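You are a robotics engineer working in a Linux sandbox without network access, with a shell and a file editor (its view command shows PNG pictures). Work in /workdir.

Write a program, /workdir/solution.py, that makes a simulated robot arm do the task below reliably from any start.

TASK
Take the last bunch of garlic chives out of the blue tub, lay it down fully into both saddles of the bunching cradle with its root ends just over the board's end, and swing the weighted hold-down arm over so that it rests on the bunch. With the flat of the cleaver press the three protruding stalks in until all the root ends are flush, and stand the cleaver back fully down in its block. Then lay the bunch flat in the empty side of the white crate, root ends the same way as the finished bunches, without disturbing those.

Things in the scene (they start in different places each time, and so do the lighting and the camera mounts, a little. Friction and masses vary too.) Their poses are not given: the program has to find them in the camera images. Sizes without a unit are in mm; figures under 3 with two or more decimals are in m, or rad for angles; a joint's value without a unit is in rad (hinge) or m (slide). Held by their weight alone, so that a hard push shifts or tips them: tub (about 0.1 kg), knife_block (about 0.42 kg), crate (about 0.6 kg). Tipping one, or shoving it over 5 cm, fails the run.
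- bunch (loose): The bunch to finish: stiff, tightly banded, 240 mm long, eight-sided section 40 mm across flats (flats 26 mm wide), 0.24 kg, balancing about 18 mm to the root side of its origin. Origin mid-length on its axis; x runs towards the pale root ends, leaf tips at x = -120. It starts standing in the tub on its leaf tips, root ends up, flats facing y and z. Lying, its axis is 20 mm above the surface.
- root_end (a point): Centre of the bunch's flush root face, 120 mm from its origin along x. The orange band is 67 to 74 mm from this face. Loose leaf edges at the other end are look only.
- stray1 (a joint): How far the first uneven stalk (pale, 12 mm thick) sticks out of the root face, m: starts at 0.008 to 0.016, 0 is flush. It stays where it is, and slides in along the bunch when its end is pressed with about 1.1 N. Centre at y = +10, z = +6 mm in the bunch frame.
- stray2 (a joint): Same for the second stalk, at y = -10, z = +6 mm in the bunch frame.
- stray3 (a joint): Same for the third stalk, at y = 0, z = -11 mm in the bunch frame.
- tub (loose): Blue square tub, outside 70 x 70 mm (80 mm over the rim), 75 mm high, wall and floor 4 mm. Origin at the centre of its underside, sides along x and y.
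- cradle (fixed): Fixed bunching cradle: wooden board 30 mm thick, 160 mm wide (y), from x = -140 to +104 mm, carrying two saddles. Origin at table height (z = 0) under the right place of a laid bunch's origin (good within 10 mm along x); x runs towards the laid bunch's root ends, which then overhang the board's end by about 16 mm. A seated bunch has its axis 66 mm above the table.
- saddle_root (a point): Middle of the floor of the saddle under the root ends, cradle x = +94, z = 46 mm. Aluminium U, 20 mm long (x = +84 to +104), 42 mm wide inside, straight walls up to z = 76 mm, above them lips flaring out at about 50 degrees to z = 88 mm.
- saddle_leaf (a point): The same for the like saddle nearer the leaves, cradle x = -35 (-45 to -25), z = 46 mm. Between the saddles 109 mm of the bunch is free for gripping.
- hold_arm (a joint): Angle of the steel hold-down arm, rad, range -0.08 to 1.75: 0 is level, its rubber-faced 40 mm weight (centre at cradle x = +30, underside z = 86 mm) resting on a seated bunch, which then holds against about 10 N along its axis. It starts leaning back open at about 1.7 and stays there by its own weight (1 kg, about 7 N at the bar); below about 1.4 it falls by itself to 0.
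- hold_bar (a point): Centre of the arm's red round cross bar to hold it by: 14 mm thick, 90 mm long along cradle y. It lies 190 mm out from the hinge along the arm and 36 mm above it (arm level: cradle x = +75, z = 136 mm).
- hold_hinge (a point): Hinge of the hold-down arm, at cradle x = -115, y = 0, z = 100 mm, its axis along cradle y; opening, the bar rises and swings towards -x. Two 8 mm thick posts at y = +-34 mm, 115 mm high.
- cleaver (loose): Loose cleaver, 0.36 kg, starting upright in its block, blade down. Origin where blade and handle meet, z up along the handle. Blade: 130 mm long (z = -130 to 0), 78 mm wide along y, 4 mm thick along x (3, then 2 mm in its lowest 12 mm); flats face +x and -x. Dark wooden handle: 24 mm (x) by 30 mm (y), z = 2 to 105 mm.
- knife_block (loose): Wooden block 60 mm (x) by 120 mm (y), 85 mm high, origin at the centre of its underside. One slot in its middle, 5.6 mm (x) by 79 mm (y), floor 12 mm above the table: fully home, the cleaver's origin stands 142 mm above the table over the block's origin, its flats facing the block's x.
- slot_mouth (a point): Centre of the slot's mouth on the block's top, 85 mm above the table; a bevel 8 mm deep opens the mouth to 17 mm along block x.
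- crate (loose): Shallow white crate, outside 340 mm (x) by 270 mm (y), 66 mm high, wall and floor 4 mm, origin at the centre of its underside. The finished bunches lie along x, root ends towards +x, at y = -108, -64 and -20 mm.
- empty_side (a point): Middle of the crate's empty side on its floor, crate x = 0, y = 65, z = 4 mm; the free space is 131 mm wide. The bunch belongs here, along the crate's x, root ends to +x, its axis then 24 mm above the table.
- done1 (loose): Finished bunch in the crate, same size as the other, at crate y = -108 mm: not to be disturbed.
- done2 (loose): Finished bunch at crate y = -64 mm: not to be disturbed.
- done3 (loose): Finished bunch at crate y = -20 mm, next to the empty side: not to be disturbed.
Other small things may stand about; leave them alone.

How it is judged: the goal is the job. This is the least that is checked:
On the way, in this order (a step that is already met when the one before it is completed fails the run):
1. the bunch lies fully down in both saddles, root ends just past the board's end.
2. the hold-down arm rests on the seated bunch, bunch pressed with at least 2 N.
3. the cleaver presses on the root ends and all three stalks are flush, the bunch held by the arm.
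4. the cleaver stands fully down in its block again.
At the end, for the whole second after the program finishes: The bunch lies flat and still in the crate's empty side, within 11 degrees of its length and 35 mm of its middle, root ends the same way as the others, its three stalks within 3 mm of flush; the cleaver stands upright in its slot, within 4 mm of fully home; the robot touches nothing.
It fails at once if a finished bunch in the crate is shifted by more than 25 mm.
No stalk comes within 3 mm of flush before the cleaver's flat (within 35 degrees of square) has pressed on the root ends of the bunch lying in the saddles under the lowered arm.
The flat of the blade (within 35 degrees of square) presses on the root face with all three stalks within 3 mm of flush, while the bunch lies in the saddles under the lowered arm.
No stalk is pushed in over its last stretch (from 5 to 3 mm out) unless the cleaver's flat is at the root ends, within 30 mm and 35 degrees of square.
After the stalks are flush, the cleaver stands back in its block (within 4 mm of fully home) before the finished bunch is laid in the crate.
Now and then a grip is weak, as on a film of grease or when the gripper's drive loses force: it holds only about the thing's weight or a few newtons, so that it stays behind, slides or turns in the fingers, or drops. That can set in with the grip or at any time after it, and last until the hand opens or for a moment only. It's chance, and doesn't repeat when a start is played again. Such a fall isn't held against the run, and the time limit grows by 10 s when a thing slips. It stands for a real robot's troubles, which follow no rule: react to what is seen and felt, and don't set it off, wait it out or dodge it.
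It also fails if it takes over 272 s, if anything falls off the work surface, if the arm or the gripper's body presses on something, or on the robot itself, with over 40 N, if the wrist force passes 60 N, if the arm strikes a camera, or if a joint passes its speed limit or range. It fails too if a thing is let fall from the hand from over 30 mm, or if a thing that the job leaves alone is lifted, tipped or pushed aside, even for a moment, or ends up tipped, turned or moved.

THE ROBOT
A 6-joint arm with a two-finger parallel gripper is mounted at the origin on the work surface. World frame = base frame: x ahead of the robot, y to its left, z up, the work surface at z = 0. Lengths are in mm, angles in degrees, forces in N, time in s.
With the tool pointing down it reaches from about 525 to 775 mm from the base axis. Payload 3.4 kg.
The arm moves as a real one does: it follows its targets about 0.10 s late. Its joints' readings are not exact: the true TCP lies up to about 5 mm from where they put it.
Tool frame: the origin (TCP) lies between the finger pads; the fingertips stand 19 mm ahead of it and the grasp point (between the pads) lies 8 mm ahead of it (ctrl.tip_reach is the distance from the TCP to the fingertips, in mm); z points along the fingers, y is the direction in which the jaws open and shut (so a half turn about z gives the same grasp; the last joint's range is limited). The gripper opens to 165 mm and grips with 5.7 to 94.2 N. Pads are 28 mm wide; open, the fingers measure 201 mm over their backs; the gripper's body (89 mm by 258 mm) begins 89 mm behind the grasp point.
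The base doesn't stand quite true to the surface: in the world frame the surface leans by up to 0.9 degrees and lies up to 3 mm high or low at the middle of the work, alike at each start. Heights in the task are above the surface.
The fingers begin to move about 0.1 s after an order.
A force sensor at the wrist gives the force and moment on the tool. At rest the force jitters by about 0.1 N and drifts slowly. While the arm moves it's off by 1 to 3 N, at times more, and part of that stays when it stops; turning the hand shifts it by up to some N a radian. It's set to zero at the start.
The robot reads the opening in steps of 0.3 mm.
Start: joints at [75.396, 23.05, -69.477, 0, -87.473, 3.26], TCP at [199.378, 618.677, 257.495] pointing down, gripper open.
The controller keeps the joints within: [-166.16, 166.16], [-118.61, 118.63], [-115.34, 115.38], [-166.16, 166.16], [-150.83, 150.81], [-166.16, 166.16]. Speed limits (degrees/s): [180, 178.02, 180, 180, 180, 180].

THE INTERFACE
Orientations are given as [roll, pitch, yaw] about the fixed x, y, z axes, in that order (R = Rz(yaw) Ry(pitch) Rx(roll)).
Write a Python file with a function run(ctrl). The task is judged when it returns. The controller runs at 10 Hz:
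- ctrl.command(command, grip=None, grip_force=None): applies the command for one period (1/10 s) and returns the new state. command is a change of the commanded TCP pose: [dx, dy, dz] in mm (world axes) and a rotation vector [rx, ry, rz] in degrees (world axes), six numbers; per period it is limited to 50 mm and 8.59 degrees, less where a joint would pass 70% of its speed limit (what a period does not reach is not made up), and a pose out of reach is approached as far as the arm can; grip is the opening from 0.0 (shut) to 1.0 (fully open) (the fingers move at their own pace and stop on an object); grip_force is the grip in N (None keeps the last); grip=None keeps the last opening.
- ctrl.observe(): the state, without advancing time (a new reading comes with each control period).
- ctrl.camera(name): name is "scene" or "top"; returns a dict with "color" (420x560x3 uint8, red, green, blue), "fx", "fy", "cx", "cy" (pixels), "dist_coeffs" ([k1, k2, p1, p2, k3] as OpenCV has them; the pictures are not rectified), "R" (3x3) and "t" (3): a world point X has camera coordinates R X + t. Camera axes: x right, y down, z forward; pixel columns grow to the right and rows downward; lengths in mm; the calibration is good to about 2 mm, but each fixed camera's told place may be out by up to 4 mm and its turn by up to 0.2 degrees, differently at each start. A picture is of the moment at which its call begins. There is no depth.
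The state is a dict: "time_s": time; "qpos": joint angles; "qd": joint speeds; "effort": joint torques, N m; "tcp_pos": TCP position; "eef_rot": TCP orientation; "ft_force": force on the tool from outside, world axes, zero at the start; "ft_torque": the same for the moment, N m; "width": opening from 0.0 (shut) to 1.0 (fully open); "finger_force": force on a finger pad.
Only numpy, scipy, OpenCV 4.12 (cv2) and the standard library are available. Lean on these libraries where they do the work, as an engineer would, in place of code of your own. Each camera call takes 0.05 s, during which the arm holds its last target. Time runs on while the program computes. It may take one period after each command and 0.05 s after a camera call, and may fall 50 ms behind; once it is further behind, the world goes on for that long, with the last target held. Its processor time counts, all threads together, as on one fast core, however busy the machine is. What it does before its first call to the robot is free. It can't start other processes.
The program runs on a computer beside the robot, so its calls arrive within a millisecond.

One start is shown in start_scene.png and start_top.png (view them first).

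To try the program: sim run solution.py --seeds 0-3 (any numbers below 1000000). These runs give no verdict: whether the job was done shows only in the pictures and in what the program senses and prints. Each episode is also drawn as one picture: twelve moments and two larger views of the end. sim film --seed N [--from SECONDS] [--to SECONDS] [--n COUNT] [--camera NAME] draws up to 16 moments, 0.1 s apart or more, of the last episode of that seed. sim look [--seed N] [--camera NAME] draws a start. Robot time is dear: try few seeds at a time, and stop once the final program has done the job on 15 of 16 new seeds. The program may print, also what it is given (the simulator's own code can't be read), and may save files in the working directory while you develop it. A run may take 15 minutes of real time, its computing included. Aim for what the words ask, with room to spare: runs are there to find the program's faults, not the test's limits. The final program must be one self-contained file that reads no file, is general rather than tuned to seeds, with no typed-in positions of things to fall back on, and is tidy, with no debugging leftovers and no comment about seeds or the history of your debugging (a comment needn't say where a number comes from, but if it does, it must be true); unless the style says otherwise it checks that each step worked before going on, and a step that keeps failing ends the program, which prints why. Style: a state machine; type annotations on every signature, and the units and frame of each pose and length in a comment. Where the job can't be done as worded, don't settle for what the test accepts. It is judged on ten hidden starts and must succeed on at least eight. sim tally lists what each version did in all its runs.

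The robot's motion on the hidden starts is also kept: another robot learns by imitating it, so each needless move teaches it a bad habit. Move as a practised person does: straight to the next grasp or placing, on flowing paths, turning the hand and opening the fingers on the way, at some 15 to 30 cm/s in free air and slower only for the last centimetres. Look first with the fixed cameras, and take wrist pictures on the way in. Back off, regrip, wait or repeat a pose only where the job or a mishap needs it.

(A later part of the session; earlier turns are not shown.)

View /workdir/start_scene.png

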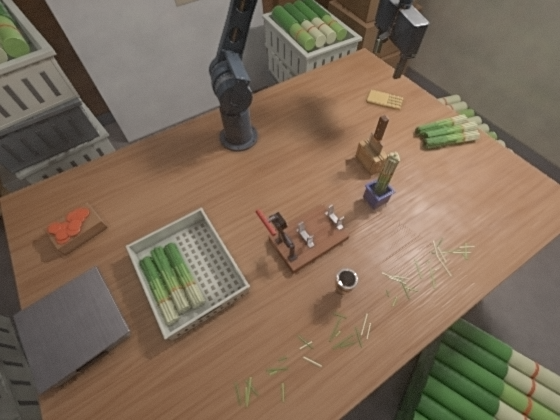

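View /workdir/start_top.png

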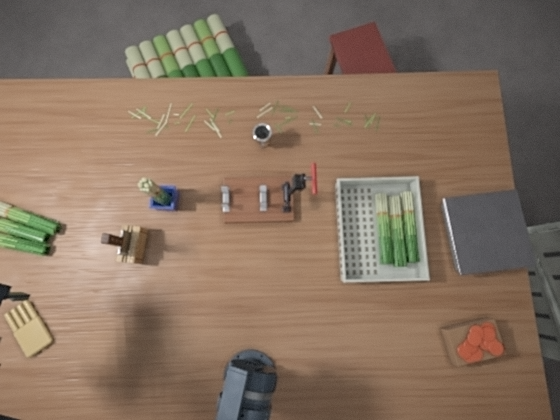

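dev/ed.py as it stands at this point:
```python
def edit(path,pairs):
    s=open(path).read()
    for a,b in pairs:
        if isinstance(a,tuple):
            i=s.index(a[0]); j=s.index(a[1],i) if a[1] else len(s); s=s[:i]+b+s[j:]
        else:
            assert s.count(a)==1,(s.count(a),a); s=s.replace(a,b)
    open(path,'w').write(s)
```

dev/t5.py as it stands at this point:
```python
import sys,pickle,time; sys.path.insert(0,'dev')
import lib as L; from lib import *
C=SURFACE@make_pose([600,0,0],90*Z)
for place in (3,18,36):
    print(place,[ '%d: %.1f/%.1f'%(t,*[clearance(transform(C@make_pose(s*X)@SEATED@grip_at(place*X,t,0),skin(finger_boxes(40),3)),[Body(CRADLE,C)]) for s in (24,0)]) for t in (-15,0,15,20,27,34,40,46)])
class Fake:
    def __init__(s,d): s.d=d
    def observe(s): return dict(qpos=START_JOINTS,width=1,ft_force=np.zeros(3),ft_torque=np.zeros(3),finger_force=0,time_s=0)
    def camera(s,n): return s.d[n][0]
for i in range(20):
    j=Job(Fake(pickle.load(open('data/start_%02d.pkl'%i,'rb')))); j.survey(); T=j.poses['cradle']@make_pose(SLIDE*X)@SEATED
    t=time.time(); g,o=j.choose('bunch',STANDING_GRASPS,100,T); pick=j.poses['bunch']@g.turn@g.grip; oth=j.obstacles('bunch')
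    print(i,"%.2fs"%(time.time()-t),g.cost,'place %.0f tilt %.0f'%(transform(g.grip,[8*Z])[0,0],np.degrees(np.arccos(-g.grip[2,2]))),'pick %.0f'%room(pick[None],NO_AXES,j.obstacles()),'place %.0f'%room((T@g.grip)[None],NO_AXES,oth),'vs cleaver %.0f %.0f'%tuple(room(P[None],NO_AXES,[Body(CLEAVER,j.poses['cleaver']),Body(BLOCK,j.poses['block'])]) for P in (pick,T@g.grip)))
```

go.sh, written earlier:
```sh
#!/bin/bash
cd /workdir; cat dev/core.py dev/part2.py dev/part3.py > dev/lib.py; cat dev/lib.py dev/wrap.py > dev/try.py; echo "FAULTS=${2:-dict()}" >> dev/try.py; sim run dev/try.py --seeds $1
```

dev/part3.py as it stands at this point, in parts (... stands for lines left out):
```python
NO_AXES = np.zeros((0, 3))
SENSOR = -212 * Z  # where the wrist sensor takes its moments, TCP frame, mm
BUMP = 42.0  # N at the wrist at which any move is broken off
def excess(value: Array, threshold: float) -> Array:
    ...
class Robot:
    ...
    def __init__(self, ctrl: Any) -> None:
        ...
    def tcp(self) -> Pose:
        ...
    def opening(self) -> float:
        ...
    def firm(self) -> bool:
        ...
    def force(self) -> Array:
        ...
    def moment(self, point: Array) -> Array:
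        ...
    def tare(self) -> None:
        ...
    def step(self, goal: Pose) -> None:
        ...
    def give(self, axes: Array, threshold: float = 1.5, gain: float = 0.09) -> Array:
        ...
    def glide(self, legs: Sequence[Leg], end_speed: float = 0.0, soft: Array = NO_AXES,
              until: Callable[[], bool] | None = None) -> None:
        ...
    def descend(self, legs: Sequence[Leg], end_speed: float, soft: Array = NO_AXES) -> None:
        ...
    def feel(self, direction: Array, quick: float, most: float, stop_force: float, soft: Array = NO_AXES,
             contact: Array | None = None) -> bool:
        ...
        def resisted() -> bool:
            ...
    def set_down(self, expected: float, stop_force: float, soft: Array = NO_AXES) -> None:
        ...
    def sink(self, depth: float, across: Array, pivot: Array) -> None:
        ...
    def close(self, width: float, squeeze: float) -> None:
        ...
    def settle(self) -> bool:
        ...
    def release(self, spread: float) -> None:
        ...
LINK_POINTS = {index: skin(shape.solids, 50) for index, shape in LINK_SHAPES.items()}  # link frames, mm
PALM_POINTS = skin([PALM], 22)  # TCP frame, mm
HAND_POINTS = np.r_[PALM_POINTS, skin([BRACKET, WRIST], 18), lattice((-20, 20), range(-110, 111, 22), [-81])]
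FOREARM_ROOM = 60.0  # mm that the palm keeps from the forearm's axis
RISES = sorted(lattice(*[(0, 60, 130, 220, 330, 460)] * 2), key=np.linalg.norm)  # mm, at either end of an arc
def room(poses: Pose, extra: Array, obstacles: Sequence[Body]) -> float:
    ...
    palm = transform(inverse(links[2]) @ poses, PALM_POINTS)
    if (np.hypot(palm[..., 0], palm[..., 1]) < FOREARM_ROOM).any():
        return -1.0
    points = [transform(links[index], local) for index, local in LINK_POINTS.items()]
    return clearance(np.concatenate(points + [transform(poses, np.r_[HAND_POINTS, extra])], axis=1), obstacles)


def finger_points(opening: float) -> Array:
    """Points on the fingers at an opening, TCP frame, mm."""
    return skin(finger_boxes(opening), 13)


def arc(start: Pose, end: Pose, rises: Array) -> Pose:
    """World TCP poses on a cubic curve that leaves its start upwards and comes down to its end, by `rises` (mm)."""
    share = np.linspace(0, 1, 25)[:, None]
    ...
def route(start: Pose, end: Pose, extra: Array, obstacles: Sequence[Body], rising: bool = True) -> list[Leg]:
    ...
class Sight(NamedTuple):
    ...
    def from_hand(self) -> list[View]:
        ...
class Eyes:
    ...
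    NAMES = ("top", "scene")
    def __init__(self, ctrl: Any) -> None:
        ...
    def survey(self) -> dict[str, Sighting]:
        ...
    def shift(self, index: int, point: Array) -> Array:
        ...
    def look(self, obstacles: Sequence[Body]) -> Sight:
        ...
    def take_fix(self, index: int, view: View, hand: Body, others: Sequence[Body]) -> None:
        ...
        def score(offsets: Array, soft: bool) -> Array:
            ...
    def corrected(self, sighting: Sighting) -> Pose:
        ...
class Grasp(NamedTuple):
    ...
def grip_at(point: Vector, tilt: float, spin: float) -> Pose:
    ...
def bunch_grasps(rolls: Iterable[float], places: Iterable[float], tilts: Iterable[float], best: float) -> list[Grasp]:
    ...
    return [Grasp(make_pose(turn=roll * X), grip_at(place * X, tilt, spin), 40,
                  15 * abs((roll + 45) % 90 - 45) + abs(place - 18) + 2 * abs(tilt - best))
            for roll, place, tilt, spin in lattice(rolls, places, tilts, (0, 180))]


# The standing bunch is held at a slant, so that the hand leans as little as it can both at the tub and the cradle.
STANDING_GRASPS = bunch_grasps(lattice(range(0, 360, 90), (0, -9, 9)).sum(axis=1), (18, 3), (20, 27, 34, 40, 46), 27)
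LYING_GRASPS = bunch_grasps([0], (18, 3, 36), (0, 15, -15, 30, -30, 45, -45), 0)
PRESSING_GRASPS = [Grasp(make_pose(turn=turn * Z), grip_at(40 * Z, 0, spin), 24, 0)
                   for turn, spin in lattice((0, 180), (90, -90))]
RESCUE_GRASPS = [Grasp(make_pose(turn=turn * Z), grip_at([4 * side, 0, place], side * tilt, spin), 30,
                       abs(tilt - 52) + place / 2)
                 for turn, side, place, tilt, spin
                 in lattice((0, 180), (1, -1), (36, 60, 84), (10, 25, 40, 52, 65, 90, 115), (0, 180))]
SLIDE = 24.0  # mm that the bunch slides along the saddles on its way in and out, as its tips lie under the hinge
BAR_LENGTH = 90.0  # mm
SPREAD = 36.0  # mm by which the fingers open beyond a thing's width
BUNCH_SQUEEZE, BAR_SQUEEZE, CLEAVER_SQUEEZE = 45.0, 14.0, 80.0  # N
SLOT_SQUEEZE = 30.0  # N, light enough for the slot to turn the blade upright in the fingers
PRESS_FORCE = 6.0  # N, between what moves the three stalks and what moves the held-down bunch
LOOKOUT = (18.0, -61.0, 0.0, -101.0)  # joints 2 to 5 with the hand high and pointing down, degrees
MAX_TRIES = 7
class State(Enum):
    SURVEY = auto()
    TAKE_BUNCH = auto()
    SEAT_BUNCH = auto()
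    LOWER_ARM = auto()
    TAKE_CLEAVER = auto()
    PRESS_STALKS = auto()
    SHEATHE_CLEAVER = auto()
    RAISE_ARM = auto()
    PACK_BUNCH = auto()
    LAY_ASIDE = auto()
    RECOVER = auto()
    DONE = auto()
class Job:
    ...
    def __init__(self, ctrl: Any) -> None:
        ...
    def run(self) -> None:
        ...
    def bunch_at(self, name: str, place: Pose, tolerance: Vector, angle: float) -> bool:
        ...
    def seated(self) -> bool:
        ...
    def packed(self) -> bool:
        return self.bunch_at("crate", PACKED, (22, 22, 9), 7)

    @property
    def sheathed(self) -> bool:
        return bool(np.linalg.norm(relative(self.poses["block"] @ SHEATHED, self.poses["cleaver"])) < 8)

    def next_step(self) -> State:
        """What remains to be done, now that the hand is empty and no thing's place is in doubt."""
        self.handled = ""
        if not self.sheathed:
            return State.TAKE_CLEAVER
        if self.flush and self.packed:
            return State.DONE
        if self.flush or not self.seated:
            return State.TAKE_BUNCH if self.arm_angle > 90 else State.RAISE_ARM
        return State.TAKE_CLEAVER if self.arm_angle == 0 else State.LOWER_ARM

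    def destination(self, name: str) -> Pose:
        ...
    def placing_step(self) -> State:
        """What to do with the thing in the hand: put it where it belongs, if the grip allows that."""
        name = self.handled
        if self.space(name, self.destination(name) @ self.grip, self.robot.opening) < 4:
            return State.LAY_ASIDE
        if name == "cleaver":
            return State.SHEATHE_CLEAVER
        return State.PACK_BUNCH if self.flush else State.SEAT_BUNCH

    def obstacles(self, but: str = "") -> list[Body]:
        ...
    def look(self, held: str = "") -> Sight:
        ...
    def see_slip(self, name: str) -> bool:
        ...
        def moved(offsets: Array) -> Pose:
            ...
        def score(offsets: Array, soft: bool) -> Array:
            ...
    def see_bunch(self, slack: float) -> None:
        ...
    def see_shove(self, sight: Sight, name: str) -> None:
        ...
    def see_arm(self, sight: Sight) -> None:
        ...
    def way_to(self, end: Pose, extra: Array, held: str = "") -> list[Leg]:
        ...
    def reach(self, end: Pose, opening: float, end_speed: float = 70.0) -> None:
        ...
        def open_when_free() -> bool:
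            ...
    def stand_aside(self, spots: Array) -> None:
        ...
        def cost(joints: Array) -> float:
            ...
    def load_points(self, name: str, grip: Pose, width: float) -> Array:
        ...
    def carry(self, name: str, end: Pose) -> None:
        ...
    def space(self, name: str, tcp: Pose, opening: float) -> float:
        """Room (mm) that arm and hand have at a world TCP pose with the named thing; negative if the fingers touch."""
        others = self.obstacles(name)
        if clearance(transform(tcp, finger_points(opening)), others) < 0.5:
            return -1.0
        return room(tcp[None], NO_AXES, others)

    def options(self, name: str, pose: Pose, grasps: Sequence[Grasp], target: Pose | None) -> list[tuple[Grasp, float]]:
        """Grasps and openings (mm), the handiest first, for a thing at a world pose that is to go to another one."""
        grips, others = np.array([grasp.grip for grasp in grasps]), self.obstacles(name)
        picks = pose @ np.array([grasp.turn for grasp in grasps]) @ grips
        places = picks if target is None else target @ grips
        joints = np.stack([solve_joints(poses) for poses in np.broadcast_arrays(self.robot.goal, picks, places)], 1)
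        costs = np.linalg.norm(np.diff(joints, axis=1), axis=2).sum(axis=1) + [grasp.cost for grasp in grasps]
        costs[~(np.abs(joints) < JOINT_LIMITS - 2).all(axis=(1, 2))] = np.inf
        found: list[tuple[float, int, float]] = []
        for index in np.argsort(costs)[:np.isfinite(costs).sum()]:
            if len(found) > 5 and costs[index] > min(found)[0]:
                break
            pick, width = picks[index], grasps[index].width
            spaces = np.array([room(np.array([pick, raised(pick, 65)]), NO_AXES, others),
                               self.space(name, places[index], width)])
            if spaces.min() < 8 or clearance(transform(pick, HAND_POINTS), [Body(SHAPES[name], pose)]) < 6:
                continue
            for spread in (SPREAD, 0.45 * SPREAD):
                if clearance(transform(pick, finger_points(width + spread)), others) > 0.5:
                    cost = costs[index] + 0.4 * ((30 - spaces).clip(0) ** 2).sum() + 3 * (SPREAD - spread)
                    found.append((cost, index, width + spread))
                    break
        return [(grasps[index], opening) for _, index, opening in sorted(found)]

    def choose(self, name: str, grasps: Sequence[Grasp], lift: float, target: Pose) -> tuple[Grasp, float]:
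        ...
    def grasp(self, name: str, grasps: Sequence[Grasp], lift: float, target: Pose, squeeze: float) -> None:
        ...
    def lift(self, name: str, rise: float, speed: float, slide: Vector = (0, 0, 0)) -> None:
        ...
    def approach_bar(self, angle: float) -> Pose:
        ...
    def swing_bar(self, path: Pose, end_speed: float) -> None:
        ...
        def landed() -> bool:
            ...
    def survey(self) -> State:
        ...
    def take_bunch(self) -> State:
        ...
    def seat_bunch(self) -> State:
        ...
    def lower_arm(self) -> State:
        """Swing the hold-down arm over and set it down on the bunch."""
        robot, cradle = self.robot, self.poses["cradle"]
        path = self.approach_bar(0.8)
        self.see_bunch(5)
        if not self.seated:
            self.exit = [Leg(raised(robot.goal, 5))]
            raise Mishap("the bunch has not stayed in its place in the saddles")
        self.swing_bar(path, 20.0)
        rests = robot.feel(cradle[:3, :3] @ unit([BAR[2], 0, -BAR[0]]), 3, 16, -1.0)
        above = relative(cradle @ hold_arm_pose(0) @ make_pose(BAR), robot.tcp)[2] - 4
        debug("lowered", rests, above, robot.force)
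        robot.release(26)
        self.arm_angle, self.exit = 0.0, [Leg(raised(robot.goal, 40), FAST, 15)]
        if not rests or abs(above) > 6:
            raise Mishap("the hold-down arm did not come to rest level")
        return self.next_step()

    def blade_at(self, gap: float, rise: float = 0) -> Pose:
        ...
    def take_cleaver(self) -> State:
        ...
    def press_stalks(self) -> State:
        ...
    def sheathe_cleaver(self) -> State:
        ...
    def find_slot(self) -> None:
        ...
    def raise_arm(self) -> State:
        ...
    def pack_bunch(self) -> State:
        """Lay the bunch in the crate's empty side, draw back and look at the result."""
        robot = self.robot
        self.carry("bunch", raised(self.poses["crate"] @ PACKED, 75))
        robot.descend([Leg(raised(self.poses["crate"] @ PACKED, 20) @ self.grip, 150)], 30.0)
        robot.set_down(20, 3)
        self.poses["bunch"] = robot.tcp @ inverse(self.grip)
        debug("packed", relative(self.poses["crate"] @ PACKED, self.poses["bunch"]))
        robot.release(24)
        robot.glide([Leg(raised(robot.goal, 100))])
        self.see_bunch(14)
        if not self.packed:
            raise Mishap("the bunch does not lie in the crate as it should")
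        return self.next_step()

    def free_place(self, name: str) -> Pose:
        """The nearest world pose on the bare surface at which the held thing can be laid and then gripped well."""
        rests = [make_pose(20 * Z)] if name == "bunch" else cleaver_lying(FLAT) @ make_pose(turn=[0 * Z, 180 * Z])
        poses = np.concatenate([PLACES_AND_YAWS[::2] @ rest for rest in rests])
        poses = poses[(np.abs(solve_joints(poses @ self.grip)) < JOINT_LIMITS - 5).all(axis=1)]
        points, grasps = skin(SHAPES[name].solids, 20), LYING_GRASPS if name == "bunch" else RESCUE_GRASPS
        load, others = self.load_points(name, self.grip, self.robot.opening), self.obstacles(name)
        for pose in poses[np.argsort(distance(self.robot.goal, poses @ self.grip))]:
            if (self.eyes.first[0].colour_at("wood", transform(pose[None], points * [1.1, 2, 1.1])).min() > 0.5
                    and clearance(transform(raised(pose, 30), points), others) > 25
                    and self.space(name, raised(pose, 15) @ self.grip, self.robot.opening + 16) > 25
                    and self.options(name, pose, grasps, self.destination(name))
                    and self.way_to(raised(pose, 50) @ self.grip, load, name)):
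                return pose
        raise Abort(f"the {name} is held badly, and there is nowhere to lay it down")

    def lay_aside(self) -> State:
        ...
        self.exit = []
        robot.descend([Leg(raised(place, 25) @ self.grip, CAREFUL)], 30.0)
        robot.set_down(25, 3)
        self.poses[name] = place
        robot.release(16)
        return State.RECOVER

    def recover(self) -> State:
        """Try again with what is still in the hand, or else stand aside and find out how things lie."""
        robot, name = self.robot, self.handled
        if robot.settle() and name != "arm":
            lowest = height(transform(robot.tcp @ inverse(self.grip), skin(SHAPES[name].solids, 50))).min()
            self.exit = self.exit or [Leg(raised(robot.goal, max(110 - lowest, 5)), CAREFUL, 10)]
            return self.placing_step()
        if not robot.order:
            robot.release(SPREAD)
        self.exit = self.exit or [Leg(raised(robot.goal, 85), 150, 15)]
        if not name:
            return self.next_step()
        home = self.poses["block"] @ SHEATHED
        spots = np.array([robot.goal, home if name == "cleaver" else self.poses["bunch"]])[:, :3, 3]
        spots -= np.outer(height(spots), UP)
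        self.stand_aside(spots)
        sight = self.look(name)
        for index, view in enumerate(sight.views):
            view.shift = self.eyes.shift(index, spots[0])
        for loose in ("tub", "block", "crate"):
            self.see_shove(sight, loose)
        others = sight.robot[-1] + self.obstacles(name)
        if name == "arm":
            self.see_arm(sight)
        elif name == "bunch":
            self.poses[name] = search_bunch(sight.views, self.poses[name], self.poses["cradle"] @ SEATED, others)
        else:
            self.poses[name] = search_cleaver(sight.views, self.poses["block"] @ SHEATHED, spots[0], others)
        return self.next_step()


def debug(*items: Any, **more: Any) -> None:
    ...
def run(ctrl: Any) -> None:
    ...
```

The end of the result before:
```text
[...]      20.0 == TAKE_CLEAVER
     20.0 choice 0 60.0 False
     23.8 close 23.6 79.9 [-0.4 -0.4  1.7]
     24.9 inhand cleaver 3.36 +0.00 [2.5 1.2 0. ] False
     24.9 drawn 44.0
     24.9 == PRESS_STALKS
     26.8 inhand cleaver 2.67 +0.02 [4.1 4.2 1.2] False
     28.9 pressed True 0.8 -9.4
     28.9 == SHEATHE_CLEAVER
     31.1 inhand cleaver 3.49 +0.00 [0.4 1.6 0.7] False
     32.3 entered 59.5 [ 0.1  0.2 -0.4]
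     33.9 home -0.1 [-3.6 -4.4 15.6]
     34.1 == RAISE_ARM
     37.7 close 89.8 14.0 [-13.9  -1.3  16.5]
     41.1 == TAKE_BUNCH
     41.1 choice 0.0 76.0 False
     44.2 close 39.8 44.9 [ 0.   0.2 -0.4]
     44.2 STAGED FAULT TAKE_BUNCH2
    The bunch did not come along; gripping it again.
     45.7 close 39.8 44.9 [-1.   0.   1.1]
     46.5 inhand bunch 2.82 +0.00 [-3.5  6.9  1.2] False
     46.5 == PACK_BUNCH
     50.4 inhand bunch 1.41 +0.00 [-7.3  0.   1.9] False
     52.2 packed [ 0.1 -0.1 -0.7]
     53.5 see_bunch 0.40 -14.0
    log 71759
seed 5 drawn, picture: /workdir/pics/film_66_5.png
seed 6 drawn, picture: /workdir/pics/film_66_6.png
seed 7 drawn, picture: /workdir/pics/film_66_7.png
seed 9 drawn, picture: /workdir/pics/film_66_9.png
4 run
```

```bash
cd /workdir; python3 - <<'E'
import sys; sys.path.insert(0,'dev')
from ed import edit
edit('dev/part3.py',[
('''def finger_points(opening: float) -> Array:
    """Points on the fingers at an opening, TCP frame, mm."""
    return skin(finger_boxes(opening), 13)''','''def finger_points(opening: float, spacing: float = 13.0) -> Array:
    """Points `spacing` mm apart on the fingers at an opening, TCP frame, mm."""
    return skin(finger_boxes(opening), spacing)'''),
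('if clearance(transform(tcp, finger_points(opening)), others) < 0.5:','if clearance(transform(tcp, finger_points(opening, 5)), others) < 0.5:'),
(('            for spread in (SPREAD, 0.45','        return [(grasps[index], opening)'),'''            shut, narrow, wide = (clearance(transform(pick, finger_points(width + spread, 5)), others)
                                  for spread in (0, SPREAD / 2, SPREAD))
            spread, fingers = (SPREAD, min(shut, wide)) if wide > min(narrow, 6) - 1 else (SPREAD / 2, min(shut, narrow))
            if fingers > 0.5:
                cramp = 0.4 * ((30 - spaces).clip(0) ** 2).sum() + 8 * max(12 - fingers, 0) + 3 * (SPREAD - spread)
                found.append((costs[index] + cramp, index, width + spread))
'''),
('bunch_grasps([0], (18, 3, 36),','bunch_grasps([0], (18, 3, 36, -15, -33),'),
('''        if self.space(name, self.destination(name) @ self.grip, self.robot.opening) < 4:
''','''        if self.askew or self.space(name, self.destination(name) @ self.grip, self.robot.opening) < 4:
'''),
('''    def next_step(''','''    @property
    def askew(self) -> bool:
        """Whether the bunch is held by its corners, and so would not go down into the saddles."""
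        return self.handled == "bunch" and not self.flush and self.robot.opening > 42.2

    def next_step('''),
('''        if not rests or abs(above) > 6:
''','''        if rests and above > 7:
            self.arm_angle, self.handled = np.degrees(above / BAR[0]), ""
            self.poses["bunch"] = raised(self.poses["bunch"], above)
            raise Mishap("the bunch is not fully down under the hold-down arm")
        if not rests or above < -7:
'''),
('self.see_bunch(14)','self.see_bunch(22)'),('PACKED, (22, 22, 9), 7)','PACKED, (26, 26, 12), 7)'),
(('    def free_place(','    def recover('),'''    def free_place(self, name: str, grip: Pose) -> Pose:
        """The nearest world pose on the bare surface where a thing can be laid with a grip, and then gripped well."""
        rests = [make_pose(20 * Z)] if name == "bunch" else cleaver_lying(FLAT) @ make_pose(turn=[0 * Z, 180 * Z])
        poses = np.concatenate([PLACES_AND_YAWS[::2] @ rest for rest in rests])
        poses = poses[(np.abs(solve_joints(poses @ grip)) < JOINT_LIMITS - 5).all(axis=1)]
        points, grasps = skin(SHAPES[name].solids, 20), LYING_GRASPS if name == "bunch" else RESCUE_GRASPS
        load, others = self.load_points(name, self.grip, self.robot.opening), self.obstacles(name)
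        for pose in poses[np.argsort(distance(self.robot.goal, poses @ grip))]:
            if (self.eyes.first[0].colour_at("wood", transform(pose[None], points * [1.1, 2, 1.1])).min() > 0.5
                    and clearance(transform(raised(pose, 30), points), others) > 25
                    and self.space(name, raised(pose, 15) @ grip, self.robot.opening + 16) > 25
                    and self.options(name, pose, grasps, self.destination(name))
                    and self.way_to(raised(pose, 50) @ grip, load, name)):
                return pose
        raise Abort(f"the {name} is held badly, and there is nowhere to lay it down")

    def lay_aside(self) -> State:
        """Lay a badly held thing on the bare surface, and have it looked at before it is taken again."""
        robot, name = self.robot, self.handled
        grip = make_pose(turn=18 * X) @ self.grip if self.askew else self.grip  # rolled, it settles on a flat
        place = self.free_place(name, grip)
        legs = self.way_to(raised(place, 50) @ grip, self.load_points(name, self.grip, robot.opening), name)
        self.exit = []
        robot.glide(legs, 50.0)
        robot.descend([Leg(raised(place, 25) @ grip, CAREFUL)], 30.0)
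        robot.set_down(22, 3)
        robot.release(16)
        self.poses[name] = place
        return State.RECOVER

'''),
])
E
dev/go.sh 6,7 "{'100120':[('PACK_BUNCH1',0,8,10,46,0)],'81043':[('SEAT_BUNCH1',0,20,22,46,0)]}" 2>&1 | grep -v -e see_shove -e band;  python3 dev/t5.py | tail -20
```

```text
seed 6: ran (63.77 s, 2.27 s of it while the program computed)
  peaks (forces smoothed over 0.04 s; joint_speed as a share of its limit): {'wrist_N': 22.74, 'joint_speed': 0.33}
  printed:
      0.0 == SURVEY
      0.0 == TAKE_BUNCH
      0.0 choice 0.0 76.0 False
      6.2 close 39.8 45.0 [0.6 0.2 1.4]
      6.9 inhand bunch 0.77 +-0.00 [ 3.1 -4.2  4.9] False
      6.9 == SEAT_BUNCH
      9.3 inhand bunch 2.59 +0.00 [0. 0. 0.] False
     10.9 sunk [24.5 -0.4  5.1] [ 0.   0.1 -0.4] [ 7.6 -0.2  2.1]
     12.4 slid -0.6 -1.6 -1.2 [-11.6   5.1  17.6]
     12.6 == LOWER_ARM
     14.5 see_bunch 0.64 -2.0
     15.6 close 89.8 14.0 [-1.9 -2.4  0.7]
     19.5 lowered True 1.6 [ 3.  -4.1  1.7]
     19.7 == TAKE_CLEAVER
     19.7 choice 0 60.0 False
     23.6 close 23.6 79.8 [-0.1 -0.2  0.3]
     24.7 inhand cleaver 2.38 +0.00 [-0.6  1.9  1.4] False
     24.7 drawn 36.1
     24.7 == PRESS_STALKS
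     26.6 inhand cleaver 1.96 +-0.03 [ 0.  -0.5 -0.7] False
     28.8 pressed True -0.5 -6.7
     28.8 == SHEATHE_CLEAVER
     31.0 inhand cleaver 2.65 +0.00 [-5.6  2.3  1.2] False
     32.2 entered 59.5 [-0.1 -0.1  0.2]
     33.3 home 5.1 [-4.  -0.9 15.7]
     33.5 == RAISE_ARM
     37.1 close 89.8 14.0 [ 0.2 -0.8  0.3]
     40.5 == TAKE_BUNCH
     40.5 choice 0.0 76.0 False
     43.6 close 39.8 44.7 [ 0.4 -0.4  0.5]
     44.5 inhand bunch 2.30 +0.00 [1.2 0.  1.9] False
     44.5 == PACK_BUNCH
     45.5 STAGED FAULT PACK_BUNCH1
    PACK_BUNCH: the thing slipped out of the fingers
     45.9 == RECOVER
     48.5 search 0.81 [429.2  24.6  29.2] [-11.9   0.7]
     48.5 search [429.1  19.   46.7] 45.4 -15.2 12.9 2.13 2.18 [423.8  25.3  22.2]
     48.5 == TAKE_BUNCH
     48.5 choice 60.0 76.0 False
     52.4 close 39.8 44.5 [ 0.  -0.1 -1.2]
     52.9 inhand bunch 1.36 +0.01 [-7.4 -7.  -2.4] False
     52.9 == PACK_BUNCH
     56.2 inhand bunch 2.00 +0.02 [-6.2  0.  -0. ] True
     56.5 inhand bunch 2.27 +0.00 [-1.9  0.   0. ] False
     57.6 packed [ 0.1 -0.9 13. ]
     58.9 see_bunch 0.48 0.0
    PACK_BUNCH: the bunch does not lie in the crate as it should
     58.9 == RECOVER
     62.0 search 0.90 [ 492.1 -388.4   23.7] [-6.9 -3.7]
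     62.0 search [ 491.5 -382.5   36.2] 32.9 -5.3 -2.6 2.19 2.13 [ 490.5 -383.8   24.3]
    log 100120
seed 7: stopped at 20.19 s: the force at the wrist passed 60 N (20.19 s, 1.83 s of it while the program computed)
  peaks (forces smoothed over 0.04 s; joint_speed as a share of its limit): {'wrist_N': 60.24, 'joint_speed': 0.44}
  printed:
      0.0 == SURVEY
      0.0 == TAKE_BUNCH
      0.0 choice 0.0 76.0 False
      6.2 close 39.8 44.7 [ 1.1 -0.9  3.4]
      6.9 inhand bunch 0.73 +-0.01 [ 2.5 -7.2  4.2] False
      6.9 == SEAT_BUNCH
      8.9 STAGED FAULT SEAT_BUNCH1
      9.2 inhand bunch 1.32 +0.77 [-0.7 27.3 -9.9] True
    SEAT_BUNCH: the thing slipped out of the fingers
      9.5 == RECOVER
     12.5 search upright 0.0 [-1.8 -9.5  0. ] [  9.9 -10.3   0.1]
     12.5 search 0.87 [599.7  54.3  83.1] [83.2  3. ]
     12.5 == TAKE_BUNCH
     12.5 choice 0.0 76.0 False
     16.2 close 43.7 44.9 [ 1.4  0.4 -0.4]
     16.7 inhand bunch 2.25 +0.01 [-1.2 -4.7  7.1] False
     16.7 == LAY_ASIDE
    log 81043
seed 6 drawn, picture: /workdir/pics/film_68_6.png
seed 7 drawn, picture: /workdir/pics/film_68_7.png
2 run
0 0.08s 0.0 place 18 tilt 27 pick 28 place 48 vs cleaver 28 51
1 0.08s 0.0 place 18 tilt 27 pick 27 place 48 vs cleaver 60 60
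2 0.07s 0.0 place 18 tilt 27 pick 33 place 48 vs cleaver 60 60
3 0.16s 0.0 place 18 tilt 27 pick 33 place 48 vs cleaver 60 60
4 0.13s 0.0 place 18 tilt 27 pick 33 place 33 vs cleaver 60 33
5 0.20s 26.0 place 18 tilt 40 pick 9 place 16 vs cleaver 30 16
6 0.07s 0.0 place 18 tilt 27 pick 33 place 48 vs cleaver 60 60
7 0.06s 0.0 place 18 tilt 27 pick 33 place 48 vs cleaver 60 60
8 0.37s 26.0 place 18 tilt 40 pick 9 place 11 vs cleaver 20 11
9 0.09s 0.0 place 18 tilt 27 pick 33 place 48 vs cleaver 60 60
10 0.08s 29.0 place 3 tilt 34 pick 20 place 27 vs cleaver 29 27
11 0.14s 0.0 place 18 tilt 27 pick 33 place 48 vs cleaver 60 60
12 0.06s 0.0 place 18 tilt 27 pick 33 place 48 vs cleaver 60 60
13 0.14s 0.0 place 18 tilt 27 pick 33 place 48 vs cleaver 60 56
14 0.07s 0.0 place 18 tilt 27 pick 33 place 48 vs cleaver 60 60
15 0.07s 14.0 place 18 tilt 34 pick 20 place 31 vs cleaver 35 31
16 0.08s 0.0 place 18 tilt 27 pick 33 place 48 vs cleaver 60 60
17 0.06s 0.0 place 18 tilt 27 pick 33 place 48 vs cleaver 60 60
18 0.07s 0.0 place 18 tilt 27 pick 29 place 48 vs cleaver 60 60
19 0.07s 0.0 place 18 tilt 27 pick 33 place 48 vs cleaver 60 60
```

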